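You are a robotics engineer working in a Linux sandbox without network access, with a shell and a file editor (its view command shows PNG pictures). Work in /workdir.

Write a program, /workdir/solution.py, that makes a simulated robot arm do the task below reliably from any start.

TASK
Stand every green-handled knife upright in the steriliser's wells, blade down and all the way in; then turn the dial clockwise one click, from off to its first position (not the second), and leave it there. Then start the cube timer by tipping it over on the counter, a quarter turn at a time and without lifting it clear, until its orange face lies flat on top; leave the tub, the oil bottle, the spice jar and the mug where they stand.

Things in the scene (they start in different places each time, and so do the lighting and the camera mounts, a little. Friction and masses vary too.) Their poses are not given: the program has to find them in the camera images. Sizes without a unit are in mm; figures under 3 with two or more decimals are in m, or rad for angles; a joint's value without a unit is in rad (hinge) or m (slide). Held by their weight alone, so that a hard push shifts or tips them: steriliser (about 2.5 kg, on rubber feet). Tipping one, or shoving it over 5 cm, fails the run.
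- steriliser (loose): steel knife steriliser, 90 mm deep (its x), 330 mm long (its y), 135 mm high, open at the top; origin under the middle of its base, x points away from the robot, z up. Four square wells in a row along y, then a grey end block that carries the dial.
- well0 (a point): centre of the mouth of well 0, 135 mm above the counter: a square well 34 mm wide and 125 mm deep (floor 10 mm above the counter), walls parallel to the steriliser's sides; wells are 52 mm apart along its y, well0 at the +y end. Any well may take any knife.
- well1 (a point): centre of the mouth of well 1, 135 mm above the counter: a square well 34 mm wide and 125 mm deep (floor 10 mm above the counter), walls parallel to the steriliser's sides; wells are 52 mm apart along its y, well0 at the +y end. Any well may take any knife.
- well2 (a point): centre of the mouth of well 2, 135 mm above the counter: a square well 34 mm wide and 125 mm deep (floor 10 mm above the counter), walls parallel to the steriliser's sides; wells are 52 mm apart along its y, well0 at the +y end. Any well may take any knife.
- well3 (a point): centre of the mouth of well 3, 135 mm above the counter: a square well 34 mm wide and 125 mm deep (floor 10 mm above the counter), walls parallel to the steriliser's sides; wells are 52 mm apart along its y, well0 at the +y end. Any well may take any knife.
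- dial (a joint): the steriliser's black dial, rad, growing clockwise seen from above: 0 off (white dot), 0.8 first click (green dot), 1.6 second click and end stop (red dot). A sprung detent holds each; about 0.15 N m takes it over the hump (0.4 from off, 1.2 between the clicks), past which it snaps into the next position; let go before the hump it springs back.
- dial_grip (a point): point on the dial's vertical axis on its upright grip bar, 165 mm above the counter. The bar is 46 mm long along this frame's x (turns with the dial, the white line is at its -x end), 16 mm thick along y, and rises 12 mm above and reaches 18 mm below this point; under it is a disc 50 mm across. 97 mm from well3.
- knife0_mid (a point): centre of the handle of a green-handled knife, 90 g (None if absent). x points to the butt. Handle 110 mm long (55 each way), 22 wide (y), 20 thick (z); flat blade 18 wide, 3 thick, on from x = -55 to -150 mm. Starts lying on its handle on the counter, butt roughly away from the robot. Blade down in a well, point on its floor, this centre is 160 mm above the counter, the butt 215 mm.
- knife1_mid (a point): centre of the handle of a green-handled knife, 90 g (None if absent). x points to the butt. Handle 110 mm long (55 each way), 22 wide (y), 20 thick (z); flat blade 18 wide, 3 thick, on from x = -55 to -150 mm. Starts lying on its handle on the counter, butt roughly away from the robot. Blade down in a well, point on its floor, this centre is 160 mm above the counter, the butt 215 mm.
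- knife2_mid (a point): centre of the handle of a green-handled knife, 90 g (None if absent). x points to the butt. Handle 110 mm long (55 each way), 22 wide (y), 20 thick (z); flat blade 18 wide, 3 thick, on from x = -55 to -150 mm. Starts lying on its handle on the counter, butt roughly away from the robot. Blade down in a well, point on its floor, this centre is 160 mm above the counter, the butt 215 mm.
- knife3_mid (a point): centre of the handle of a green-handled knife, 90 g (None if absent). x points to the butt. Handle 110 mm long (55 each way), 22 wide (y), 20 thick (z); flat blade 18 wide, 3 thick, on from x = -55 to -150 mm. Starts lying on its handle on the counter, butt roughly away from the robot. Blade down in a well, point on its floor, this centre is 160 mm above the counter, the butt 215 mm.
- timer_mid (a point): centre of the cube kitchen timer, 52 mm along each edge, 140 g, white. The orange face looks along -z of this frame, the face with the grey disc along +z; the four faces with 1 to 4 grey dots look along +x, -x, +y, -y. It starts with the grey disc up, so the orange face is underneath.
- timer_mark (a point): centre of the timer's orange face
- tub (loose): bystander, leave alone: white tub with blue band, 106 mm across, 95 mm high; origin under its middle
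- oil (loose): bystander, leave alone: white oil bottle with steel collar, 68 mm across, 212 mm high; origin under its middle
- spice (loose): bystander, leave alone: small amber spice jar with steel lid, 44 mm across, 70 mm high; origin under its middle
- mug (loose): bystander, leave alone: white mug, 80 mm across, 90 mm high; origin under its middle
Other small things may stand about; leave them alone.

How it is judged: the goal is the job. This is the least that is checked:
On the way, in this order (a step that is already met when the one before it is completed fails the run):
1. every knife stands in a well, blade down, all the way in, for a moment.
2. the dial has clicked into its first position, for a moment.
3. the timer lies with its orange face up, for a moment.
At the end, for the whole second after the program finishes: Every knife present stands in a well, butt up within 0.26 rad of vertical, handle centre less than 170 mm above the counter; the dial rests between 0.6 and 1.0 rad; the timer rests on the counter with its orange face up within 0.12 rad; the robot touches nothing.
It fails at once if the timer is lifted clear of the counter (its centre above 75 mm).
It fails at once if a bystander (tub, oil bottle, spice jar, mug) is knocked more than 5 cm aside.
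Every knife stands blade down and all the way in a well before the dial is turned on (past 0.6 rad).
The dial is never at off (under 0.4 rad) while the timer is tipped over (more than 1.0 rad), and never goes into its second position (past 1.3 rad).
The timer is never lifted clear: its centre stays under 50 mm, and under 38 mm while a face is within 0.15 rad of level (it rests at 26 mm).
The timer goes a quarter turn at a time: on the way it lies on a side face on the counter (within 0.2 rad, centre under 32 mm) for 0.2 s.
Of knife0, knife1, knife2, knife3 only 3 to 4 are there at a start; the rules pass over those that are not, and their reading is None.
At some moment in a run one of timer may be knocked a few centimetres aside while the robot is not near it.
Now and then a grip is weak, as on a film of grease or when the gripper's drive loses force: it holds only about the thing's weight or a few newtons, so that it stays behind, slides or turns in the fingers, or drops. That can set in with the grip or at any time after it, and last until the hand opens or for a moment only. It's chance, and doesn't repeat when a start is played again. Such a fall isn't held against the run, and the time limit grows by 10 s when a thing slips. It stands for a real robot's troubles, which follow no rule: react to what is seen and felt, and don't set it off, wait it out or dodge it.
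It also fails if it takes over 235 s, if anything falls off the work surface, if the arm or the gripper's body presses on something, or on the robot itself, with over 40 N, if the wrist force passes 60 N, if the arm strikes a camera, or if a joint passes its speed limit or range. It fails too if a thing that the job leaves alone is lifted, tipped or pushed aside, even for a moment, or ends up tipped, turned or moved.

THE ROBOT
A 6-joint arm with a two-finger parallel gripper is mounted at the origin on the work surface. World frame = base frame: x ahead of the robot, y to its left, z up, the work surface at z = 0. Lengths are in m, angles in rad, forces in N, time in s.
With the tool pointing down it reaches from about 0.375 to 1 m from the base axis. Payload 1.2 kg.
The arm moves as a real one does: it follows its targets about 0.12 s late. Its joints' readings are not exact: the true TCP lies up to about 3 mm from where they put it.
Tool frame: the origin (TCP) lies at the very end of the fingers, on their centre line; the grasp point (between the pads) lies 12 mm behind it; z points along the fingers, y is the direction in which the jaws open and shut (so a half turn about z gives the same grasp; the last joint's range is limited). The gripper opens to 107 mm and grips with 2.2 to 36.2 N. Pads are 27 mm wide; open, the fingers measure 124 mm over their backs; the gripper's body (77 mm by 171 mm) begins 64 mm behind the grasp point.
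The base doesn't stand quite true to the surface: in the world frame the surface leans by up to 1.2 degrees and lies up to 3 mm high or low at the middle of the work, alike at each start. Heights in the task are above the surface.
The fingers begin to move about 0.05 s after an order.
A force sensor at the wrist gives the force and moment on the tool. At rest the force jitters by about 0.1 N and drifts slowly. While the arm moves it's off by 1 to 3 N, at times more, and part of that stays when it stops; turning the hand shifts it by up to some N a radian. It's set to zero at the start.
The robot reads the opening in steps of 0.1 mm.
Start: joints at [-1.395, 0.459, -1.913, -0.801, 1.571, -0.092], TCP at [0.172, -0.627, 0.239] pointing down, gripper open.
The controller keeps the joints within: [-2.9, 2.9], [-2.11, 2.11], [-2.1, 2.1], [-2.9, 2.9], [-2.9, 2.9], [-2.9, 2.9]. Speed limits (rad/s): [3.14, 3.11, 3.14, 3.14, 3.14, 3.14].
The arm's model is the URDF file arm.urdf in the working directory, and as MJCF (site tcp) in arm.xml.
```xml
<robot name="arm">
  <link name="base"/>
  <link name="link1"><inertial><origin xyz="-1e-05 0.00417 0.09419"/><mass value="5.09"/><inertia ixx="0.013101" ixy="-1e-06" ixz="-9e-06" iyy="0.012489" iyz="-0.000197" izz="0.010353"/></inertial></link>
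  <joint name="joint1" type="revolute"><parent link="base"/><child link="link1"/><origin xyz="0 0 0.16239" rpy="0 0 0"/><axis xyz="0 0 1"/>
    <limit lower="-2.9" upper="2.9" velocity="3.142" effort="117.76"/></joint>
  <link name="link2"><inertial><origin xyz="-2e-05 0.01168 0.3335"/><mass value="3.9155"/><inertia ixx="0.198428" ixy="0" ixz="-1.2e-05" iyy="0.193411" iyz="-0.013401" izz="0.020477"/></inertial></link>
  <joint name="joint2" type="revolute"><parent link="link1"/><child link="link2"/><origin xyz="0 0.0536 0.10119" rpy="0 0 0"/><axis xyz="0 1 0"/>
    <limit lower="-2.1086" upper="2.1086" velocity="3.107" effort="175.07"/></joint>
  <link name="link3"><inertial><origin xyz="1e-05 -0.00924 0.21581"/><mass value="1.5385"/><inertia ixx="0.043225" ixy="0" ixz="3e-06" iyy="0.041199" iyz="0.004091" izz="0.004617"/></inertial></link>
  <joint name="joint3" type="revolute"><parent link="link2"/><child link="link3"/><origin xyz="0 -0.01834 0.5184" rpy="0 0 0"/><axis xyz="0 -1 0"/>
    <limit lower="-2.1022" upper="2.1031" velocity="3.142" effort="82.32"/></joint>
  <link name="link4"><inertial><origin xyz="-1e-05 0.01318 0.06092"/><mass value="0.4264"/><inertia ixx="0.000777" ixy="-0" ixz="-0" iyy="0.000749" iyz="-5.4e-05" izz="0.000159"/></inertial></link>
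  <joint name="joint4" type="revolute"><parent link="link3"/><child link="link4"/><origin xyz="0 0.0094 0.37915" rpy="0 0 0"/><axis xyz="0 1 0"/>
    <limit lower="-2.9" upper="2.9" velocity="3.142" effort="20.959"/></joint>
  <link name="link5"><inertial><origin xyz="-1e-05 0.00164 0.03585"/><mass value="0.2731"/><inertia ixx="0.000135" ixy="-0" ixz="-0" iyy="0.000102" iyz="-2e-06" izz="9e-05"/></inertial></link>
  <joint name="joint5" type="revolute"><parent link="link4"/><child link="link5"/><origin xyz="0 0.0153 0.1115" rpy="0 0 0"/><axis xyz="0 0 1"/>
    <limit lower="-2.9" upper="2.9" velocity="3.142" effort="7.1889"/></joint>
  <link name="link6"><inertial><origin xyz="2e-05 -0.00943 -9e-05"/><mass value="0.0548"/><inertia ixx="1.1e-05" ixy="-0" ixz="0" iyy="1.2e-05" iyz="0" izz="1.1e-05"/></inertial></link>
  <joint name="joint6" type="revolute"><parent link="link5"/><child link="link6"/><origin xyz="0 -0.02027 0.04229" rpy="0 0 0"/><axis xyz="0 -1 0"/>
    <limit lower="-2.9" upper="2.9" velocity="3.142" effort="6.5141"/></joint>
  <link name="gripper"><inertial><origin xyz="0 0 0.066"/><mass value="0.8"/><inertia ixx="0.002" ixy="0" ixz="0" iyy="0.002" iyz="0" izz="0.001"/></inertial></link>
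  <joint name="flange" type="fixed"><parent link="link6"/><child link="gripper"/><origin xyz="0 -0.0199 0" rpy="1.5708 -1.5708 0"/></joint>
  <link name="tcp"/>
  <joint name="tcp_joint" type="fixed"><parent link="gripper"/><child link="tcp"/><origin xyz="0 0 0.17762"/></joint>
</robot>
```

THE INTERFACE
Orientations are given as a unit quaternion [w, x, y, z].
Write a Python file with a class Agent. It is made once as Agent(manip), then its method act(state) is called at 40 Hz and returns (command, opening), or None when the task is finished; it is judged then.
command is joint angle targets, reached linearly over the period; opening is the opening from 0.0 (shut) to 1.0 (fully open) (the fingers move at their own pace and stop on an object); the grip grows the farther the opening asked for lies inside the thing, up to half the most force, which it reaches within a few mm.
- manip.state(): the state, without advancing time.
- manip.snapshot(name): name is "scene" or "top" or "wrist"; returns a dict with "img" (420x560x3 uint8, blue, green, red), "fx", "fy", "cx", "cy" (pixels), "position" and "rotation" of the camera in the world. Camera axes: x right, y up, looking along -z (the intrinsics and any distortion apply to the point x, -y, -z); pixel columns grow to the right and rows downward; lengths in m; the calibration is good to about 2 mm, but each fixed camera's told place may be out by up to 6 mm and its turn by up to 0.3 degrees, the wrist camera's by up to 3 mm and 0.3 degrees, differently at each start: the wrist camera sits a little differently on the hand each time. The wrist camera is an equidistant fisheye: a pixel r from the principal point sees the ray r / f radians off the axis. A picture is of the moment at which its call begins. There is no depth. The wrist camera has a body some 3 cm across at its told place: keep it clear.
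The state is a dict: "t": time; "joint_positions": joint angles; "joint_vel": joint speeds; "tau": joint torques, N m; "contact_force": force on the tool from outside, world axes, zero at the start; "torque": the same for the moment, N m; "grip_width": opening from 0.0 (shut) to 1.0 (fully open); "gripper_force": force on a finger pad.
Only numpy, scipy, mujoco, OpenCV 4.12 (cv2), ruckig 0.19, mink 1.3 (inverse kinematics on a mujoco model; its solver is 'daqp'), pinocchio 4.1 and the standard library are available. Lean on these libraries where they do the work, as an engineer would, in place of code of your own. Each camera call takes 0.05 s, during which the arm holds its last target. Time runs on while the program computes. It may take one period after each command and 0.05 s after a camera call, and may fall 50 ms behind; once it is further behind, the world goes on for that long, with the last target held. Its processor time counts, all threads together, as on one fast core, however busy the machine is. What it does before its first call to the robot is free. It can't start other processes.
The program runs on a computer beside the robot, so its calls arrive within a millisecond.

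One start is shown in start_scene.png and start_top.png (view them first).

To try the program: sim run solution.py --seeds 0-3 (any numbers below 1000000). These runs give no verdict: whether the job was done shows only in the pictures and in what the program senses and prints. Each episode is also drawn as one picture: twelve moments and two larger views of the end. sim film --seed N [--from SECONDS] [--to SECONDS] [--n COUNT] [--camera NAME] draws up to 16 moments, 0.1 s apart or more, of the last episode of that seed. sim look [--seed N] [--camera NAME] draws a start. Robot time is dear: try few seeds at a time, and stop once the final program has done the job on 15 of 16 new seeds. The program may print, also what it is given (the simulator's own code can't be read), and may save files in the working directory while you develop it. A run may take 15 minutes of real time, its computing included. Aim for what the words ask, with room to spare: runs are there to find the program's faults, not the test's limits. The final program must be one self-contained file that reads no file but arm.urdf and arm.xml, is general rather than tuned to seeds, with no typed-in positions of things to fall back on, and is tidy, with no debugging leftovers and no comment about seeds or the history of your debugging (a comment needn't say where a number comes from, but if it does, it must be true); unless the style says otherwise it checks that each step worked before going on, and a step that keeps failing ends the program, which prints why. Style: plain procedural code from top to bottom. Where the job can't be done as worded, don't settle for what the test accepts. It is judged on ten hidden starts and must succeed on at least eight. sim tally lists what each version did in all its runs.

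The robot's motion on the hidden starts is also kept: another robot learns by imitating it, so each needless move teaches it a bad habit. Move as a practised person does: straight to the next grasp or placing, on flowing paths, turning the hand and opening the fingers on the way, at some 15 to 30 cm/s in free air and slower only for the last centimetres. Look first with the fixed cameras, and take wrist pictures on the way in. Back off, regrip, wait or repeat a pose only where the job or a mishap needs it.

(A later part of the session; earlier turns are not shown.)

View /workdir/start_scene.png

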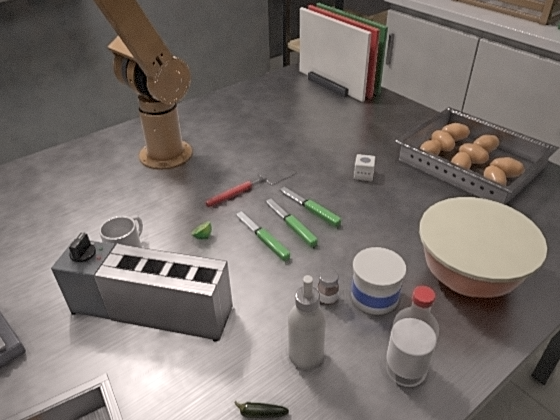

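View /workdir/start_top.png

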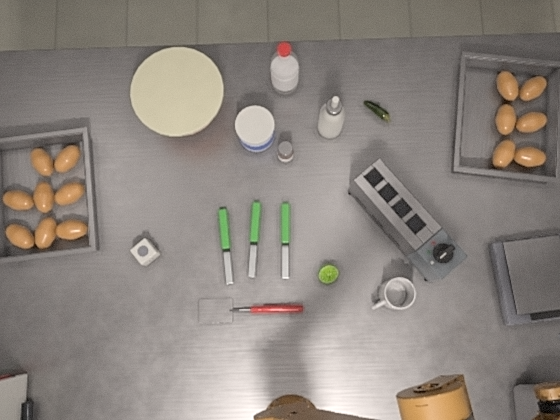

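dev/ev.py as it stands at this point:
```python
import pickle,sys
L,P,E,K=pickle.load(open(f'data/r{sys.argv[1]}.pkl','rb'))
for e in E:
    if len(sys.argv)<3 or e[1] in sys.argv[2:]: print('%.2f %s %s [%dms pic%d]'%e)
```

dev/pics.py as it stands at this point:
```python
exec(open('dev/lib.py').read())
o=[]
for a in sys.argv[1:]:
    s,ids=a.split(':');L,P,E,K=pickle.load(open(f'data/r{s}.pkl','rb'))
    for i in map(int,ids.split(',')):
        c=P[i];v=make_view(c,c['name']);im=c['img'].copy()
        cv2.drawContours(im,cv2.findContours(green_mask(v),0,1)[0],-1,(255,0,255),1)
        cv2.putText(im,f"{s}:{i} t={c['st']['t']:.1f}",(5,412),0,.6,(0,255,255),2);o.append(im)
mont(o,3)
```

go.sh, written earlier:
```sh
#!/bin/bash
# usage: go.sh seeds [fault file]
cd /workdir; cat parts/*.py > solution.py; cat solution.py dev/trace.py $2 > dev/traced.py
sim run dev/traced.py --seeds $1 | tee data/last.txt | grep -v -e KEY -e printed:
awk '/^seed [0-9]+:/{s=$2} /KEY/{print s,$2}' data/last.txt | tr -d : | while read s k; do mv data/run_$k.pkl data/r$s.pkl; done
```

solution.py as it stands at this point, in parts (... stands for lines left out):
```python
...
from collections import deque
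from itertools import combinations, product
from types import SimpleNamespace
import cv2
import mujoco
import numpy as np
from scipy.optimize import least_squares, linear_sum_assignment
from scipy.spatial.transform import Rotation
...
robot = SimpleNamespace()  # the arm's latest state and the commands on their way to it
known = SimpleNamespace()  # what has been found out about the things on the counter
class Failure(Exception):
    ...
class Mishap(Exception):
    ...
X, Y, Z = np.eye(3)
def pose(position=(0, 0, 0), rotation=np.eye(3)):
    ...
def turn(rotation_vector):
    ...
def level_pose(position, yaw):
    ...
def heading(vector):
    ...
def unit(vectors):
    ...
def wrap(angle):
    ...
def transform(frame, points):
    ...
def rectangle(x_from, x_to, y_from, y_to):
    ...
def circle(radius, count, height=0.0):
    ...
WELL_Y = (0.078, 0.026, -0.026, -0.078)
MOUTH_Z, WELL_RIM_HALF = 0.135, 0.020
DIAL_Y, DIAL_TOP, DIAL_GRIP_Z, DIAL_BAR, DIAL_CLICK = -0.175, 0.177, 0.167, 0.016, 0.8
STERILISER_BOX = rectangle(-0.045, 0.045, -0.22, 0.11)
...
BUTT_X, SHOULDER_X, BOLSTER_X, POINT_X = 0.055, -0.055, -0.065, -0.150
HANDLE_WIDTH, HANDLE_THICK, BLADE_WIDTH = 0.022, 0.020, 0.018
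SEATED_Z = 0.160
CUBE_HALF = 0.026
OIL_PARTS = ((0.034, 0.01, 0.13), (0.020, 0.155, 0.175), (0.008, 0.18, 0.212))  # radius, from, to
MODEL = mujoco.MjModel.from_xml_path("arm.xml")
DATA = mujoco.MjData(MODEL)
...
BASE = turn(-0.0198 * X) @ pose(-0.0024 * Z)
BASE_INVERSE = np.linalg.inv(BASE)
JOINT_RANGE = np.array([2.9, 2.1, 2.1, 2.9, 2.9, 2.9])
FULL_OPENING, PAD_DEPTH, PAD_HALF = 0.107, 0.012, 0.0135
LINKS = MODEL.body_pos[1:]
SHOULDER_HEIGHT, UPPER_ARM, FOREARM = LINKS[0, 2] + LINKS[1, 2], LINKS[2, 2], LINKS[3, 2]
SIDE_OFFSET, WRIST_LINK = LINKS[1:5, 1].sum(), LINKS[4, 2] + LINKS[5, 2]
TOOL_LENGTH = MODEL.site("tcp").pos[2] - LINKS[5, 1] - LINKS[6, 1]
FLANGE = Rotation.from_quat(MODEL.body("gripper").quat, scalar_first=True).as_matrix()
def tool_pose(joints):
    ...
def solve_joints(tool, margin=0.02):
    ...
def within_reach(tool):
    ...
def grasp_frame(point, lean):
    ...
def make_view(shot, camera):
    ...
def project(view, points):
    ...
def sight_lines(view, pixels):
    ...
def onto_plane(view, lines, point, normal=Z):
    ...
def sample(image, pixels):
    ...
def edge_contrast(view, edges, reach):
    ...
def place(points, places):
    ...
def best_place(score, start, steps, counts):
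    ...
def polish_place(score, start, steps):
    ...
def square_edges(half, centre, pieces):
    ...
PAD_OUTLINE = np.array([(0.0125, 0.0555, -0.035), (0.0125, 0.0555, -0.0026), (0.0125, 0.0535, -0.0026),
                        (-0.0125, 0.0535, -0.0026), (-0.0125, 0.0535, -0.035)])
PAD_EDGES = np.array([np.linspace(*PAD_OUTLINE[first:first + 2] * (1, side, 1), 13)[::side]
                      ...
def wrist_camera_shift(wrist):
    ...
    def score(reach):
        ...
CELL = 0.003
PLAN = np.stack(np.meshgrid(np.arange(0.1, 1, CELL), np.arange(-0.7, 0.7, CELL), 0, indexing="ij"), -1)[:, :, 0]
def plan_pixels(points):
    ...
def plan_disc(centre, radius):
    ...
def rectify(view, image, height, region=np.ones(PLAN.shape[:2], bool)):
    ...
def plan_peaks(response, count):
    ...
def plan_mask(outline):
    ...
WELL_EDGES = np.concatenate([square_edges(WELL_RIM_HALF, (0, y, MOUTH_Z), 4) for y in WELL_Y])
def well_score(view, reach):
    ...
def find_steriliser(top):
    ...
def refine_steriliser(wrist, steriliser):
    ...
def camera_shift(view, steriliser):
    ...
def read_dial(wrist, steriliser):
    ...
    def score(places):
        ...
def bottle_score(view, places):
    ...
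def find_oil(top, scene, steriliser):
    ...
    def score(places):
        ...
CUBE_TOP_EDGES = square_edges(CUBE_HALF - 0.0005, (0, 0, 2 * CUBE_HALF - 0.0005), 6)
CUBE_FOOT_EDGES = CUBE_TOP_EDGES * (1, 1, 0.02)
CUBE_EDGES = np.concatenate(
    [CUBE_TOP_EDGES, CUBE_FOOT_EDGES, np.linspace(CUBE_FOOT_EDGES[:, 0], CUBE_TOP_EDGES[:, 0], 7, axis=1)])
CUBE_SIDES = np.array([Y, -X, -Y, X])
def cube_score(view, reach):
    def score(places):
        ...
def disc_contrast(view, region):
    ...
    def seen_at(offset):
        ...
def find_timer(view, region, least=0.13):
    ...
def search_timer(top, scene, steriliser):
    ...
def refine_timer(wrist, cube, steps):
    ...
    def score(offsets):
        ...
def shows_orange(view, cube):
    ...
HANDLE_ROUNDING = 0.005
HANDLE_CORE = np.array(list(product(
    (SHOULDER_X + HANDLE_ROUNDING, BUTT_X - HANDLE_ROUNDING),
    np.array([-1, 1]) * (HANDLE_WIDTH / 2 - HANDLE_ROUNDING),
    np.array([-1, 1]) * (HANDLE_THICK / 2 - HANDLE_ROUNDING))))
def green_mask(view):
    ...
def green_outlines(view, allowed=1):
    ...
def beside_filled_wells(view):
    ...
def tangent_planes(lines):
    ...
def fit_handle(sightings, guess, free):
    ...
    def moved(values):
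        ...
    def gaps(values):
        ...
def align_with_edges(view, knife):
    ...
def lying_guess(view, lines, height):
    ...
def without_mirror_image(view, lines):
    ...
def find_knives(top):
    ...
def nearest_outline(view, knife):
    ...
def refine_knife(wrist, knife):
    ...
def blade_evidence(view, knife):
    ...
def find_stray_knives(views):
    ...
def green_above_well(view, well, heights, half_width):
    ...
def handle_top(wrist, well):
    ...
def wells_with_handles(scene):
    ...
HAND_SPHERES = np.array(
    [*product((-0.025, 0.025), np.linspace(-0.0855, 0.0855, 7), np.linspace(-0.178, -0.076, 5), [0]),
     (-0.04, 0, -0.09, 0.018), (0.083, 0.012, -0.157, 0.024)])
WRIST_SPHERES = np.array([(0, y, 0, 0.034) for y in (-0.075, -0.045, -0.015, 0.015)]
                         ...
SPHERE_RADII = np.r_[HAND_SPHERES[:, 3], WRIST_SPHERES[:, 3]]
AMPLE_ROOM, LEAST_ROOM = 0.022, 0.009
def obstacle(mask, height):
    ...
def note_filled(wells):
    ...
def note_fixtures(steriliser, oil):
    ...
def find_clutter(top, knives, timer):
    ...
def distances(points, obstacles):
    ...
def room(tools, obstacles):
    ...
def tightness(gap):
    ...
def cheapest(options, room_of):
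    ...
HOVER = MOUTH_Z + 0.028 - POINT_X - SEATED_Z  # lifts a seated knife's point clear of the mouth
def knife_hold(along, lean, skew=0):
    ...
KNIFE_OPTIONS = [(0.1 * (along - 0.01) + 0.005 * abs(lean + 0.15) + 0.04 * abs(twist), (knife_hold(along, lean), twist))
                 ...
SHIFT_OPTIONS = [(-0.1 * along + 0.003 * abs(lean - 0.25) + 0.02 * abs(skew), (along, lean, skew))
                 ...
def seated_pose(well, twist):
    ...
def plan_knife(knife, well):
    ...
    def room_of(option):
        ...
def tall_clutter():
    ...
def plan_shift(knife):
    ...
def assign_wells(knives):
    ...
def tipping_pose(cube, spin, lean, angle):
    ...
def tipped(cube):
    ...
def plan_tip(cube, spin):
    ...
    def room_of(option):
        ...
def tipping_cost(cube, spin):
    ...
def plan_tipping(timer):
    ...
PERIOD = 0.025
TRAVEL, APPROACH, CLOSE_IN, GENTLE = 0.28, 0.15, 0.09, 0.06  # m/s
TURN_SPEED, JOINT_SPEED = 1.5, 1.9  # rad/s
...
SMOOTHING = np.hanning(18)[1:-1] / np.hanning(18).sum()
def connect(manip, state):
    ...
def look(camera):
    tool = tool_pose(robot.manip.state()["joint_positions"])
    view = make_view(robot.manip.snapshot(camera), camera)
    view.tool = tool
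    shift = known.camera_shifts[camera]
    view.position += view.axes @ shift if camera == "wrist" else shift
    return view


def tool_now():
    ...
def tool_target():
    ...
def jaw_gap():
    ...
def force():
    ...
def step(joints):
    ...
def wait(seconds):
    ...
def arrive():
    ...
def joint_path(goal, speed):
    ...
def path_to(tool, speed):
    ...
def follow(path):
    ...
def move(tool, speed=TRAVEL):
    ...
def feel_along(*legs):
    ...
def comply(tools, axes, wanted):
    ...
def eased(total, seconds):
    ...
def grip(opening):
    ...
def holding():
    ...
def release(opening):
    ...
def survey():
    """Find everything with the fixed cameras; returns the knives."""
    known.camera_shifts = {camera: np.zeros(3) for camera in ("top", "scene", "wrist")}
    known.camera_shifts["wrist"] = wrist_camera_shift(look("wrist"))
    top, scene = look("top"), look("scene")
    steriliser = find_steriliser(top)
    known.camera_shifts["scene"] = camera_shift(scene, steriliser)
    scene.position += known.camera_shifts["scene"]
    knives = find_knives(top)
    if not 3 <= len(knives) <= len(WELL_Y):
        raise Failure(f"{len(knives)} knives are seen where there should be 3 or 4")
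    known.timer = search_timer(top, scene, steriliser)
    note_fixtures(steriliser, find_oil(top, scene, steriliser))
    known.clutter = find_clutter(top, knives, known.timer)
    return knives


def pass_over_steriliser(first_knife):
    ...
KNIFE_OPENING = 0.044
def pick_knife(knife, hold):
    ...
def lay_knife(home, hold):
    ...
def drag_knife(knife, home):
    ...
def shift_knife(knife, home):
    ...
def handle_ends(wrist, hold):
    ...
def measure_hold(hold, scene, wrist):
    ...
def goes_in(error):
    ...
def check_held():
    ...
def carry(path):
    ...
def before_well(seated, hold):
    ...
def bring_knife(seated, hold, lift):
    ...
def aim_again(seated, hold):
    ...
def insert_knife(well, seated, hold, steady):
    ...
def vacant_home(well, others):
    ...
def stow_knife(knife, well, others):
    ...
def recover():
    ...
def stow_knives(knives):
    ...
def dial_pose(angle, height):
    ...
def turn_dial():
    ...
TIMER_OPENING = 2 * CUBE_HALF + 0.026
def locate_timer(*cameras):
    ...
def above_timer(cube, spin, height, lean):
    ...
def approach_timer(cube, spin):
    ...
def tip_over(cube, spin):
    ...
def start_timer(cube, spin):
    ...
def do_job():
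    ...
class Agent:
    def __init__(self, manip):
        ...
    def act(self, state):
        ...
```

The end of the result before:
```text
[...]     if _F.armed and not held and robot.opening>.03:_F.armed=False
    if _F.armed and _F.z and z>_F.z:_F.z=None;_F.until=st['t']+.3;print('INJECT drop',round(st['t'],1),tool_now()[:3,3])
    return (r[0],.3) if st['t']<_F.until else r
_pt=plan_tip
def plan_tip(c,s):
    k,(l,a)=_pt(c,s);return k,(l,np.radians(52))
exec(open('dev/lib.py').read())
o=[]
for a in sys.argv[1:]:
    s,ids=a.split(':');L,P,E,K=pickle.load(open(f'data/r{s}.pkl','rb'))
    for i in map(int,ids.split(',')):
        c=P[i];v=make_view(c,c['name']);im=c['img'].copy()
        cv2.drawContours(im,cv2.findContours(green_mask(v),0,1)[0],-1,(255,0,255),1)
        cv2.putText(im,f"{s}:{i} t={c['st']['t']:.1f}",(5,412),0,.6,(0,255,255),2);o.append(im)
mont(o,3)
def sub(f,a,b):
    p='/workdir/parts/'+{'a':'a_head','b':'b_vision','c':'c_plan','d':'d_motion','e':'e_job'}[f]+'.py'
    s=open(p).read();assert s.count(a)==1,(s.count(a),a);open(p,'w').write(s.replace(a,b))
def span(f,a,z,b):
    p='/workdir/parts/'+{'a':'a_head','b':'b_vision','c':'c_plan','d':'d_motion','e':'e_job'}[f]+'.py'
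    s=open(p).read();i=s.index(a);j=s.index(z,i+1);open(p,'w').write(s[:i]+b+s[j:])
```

```bash
cd /workdir && dev/go.sh 9 && python dev/ev.py 9 find_timer refine_timer shows_orange tip_over plan_tipping; cat dev/lib.py; ls data | head -80
```

```text
seed 9: ran (70.29 s, 0.39 s of it while the program computed)
  peaks (forces smoothed over 0.04 s; joint_speed as a share of its limit): {'wrist_N': 10.19, 'joint_speed': 0.66}
    the knife moved in the hand or met the rim; aiming again
    the orange face is not up yet; tipping the timer again
    the orange face is not up yet; tipping the timer again
    the orange face is not up yet; tipping the timer again
    the orange face is not up yet; tipping the timer again
    stopped: the timer does not tip onto its last face
seed 9 drawn, picture: /workdir/pics/film_45_9.png
1 run
0.00 find_timer [0.5137 0.3839 0.     0.351  0.    ] [32ms pic2]
39.92 find_timer [0.4757 0.3444 0.     0.36   0.    ] [36ms pic32]
39.92 plan_tipping ([ 0.4757  0.3444  0.     -1.2108  0.    ], 3.1416) [122ms pic32]
43.32 find_timer [0.4784 0.3447 0.     0.36   0.    ] [33ms pic33]
47.34 tip_over None [0ms pic33]
48.49 find_timer None [32ms pic34]
48.49 refine_timer [ 0.4967  0.2959  0.     -1.2108  0.    ] [4ms pic34]
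51.77 tip_over None [0ms pic34]
52.67 shows_orange False [0ms pic35]
52.67 refine_timer [ 0.5152  0.2467  0.     -1.2108  0.    ] [8ms pic35]
52.67 shows_orange False [0ms pic35]
57.02 tip_over None [0ms pic35]
57.94 shows_orange False [0ms pic36]
57.94 refine_timer [ 0.5333  0.1986  0.     -1.2108  0.    ] [8ms pic36]
57.94 shows_orange False [0ms pic36]
62.29 tip_over None [0ms pic36]
63.19 shows_orange False [0ms pic37]
63.19 refine_timer [ 0.5519  0.1493  0.     -1.2108  0.    ] [8ms pic37]
63.19 shows_orange False [0ms pic37]
67.52 tip_over None [0ms pic37]
68.44 shows_orange False [0ms pic38]
68.44 refine_timer [ 0.5697  0.1019  0.     -1.2108  0.    ] [8ms pic38]
68.44 shows_orange False [0ms pic38]
import pickle,time,glob,sys
exec(''.join(open(f).read() for f in sorted(glob.glob('parts/*.py'))))
np.set_printoptions(precision=4,suppress=True,linewidth=200)
pp=lambda T:np.r_[T[:3,3],heading(T[:,0]),np.arcsin(T[2,0])]
def overlay(shot,view,pts,k=4,m=25,size=None,gain=1):
    px=project(view,pts).reshape(-1,2);lo=np.maximum(px.min(0)-m,0).astype(int);hi=(px.max(0)+m).astype(int)
    im=cv2.convertScaleAbs(cv2.resize(shot['img'][lo[1]:hi[1],lo[0]:hi[0]],None,fx=k,fy=k,interpolation=cv2.INTER_CUBIC),alpha=gain)
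    for p in px: cv2.circle(im,tuple(np.int32(((p-lo+.5)*k-.5).round())),1,(0,0,255),-1)
    if size:
        f=min(size[0]/im.shape[1],size[1]/im.shape[0]);im=cv2.resize(im,None,fx=f,fy=f,interpolation=cv2.INTER_AREA)[:size[1],:size[0]]
        o=np.zeros((size[1],size[0],3),'u1');o[:im.shape[0],:im.shape[1]]=im;im=o
    return im
def mont(ims,n,f='data/m.png'):
    ims=list(ims)+[ims[0]*0]*(-len(ims)%n)
    cv2.imwrite(f,np.vstack([np.hstack(ims[i:i+n]) for i in range(0,len(ims),n)]))
def boxpts(x0,x1,y,z):
    c=np.array(list(product((x0,x1),(-y,y),(-z,z))));return np.concatenate([np.linspace(a,b,12) for a in c for b in c if (a!=b).sum()==1])
cases.pkl
e1_9303.pkl
e2_6241.pkl
last.txt
layouts.pkl
m.png
m0.png
m1.png
o.png
o2.png
p.png
r0.pkl
r1.pkl
r3.pkl
r4.pkl
r5.pkl
r6.pkl
r7.pkl
r8.pkl
r9.pkl
rA.pkl
rB.pkl
rC.pkl
rD.pkl
rE.pkl
rF.pkl
rG6.pkl
rG7.pkl
rG8.pkl
rH.pkl
rI.pkl
s0.pkl
s1.pkl
s10.pkl
s11.pkl
s12.pkl
s13.pkl
s14.pkl
s15.pkl
s2.pkl
s3.pkl
s4.pkl
s5.pkl
s6.pkl
s7.pkl
s8.pkl
s9.pkl
top_0.png
top_1.png
top_10.png
top_11.png
top_12.png
top_13.png
top_14.png
top_15.png
top_2.png
top_3.png
top_4.png
top_5.png
top_6.png
top_7.png
top_8.png
top_9.png
w.png
```

```bash
cd /workdir && python dev/pics.py 9:33,34,35,36,37,38
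```

View /workdir/data/m.png

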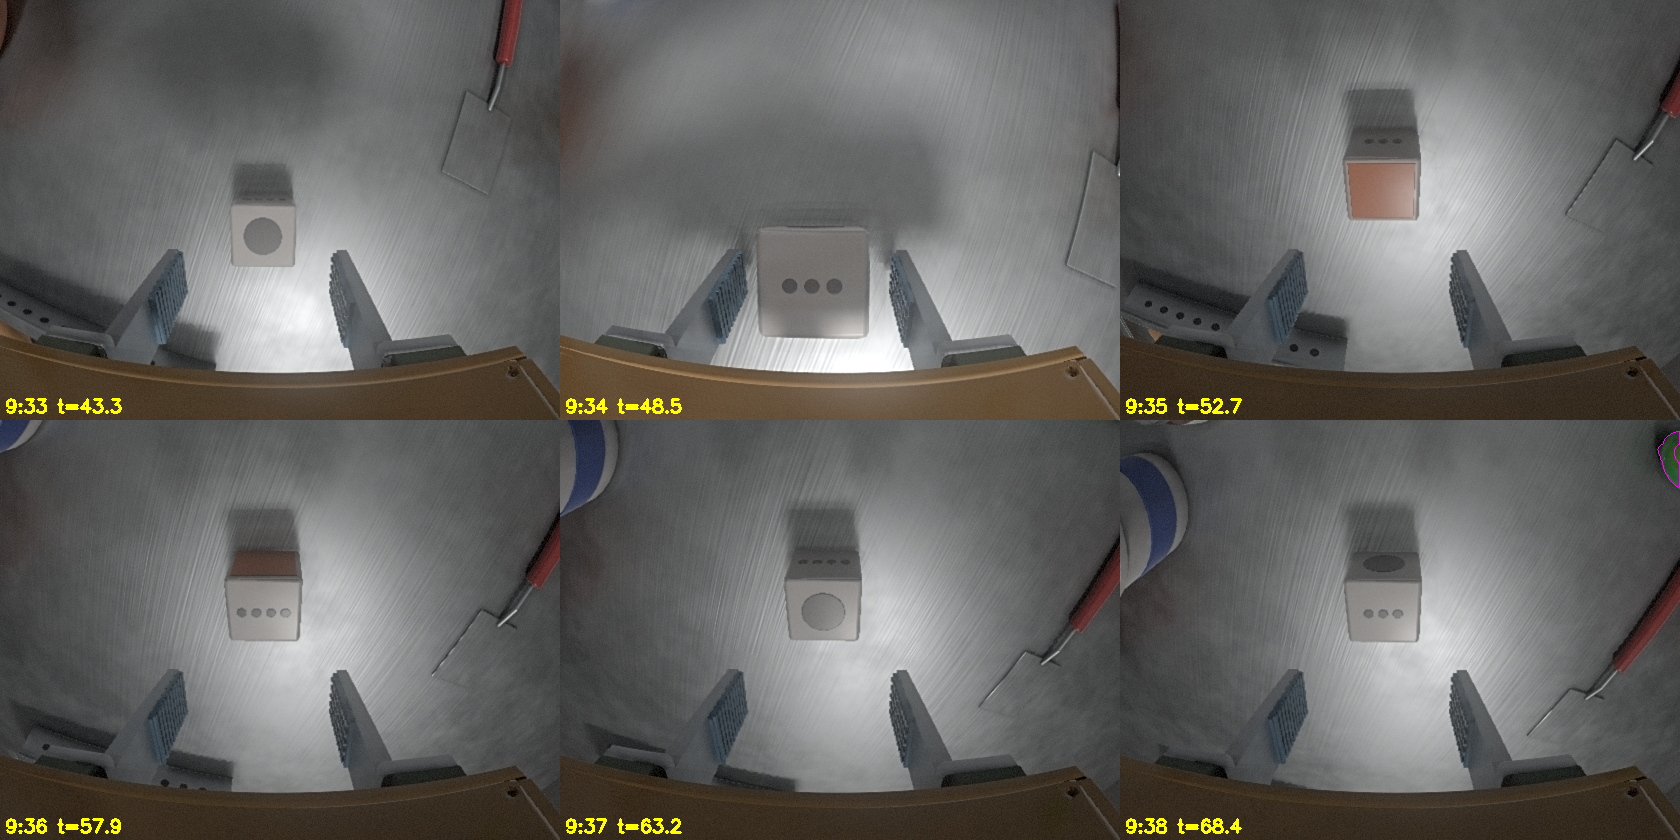

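```bash
cd /workdir && cat > dev/t20.py <<'E'
exec(open('dev/lib.py').read())
import re
for f in sorted(glob.glob('data/r?.pkl')+glob.glob('data/rG?.pkl')):
    L,P,E,K=pickle.load(open(f,'rb'))
    ev=[e for e in E if e[1]=='refine_timer']
    if not ev: continue
    e=ev[0];v=np.array(re.findall(r'-?\d+\.\d*',e[2]),float);cube=level_pose(v[:3],v[3])
    out=[]
    for i in range(e[4],len(P)):
        c=P[i];view=make_view(c,c['name'])
        sh=K.get('camera_shifts',{}).get(c['name'],np.zeros(3))
        view.position+=view.axes@sh if c['name']=='wrist' else sh
        if c['name']=='wrist' and i>e[4]: cube=tipped(cube)
        b,g,r=sample(view.colour,project(view,transform(cube,circle(.012,12,.052)))).T
        out.append('%s %.2f/%.2f'%(c['name'][0],np.median(r/b),np.median(r/g)))
    print(f,' | '.join(out))
E
python dev/t20.py
```

```text
data/r0.pkl w 1.03/1.01 | w 2.25/1.56 | t 1.78/1.30 | s 1.39/1.25
data/r1.pkl w 1.06/1.00 | w 2.12/1.58 | t 1.37/1.15 | s 1.73/1.43
data/r3.pkl w 1.03/0.97 | w 2.23/1.55 | t 1.81/1.21 | s 1.85/1.43
data/r4.pkl w 1.04/0.99 | w 2.21/1.58 | t 1.93/1.43 | s 1.94/1.51
data/r5.pkl w 1.03/0.98 | w 2.33/1.63 | t 2.28/1.27 | s 1.66/1.38
data/r6.pkl w 1.05/0.99 | w 2.19/1.50 | t 1.57/1.21 | s 1.79/1.40
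data/r7.pkl w 1.01/1.01 | w 2.06/1.53 | t 2.25/1.55 | s 1.61/1.35
data/r8.pkl w 1.10/1.02 | w 2.39/1.59 | t 2.25/1.54 | s 1.70/1.37
data/r9.pkl w 1.05/1.03 | w 1.48/1.32 | w 1.04/1.03 | w 1.03/1.02 | w 1.04/1.03 | t 2.05/1.30 | s 1.03/1.02
data/rB.pkl w 1.04/1.01 | w 2.25/1.56 | t 1.79/1.26 | s 1.42/1.26
data/rC.pkl w 1.07/1.00 | w 2.10/1.57 | t 1.67/1.26 | s 1.68/1.41
data/rG6.pkl w 1.05/0.99 | w 2.19/1.50 | t 1.57/1.21 | s 1.79/1.40
data/rI.pkl
```

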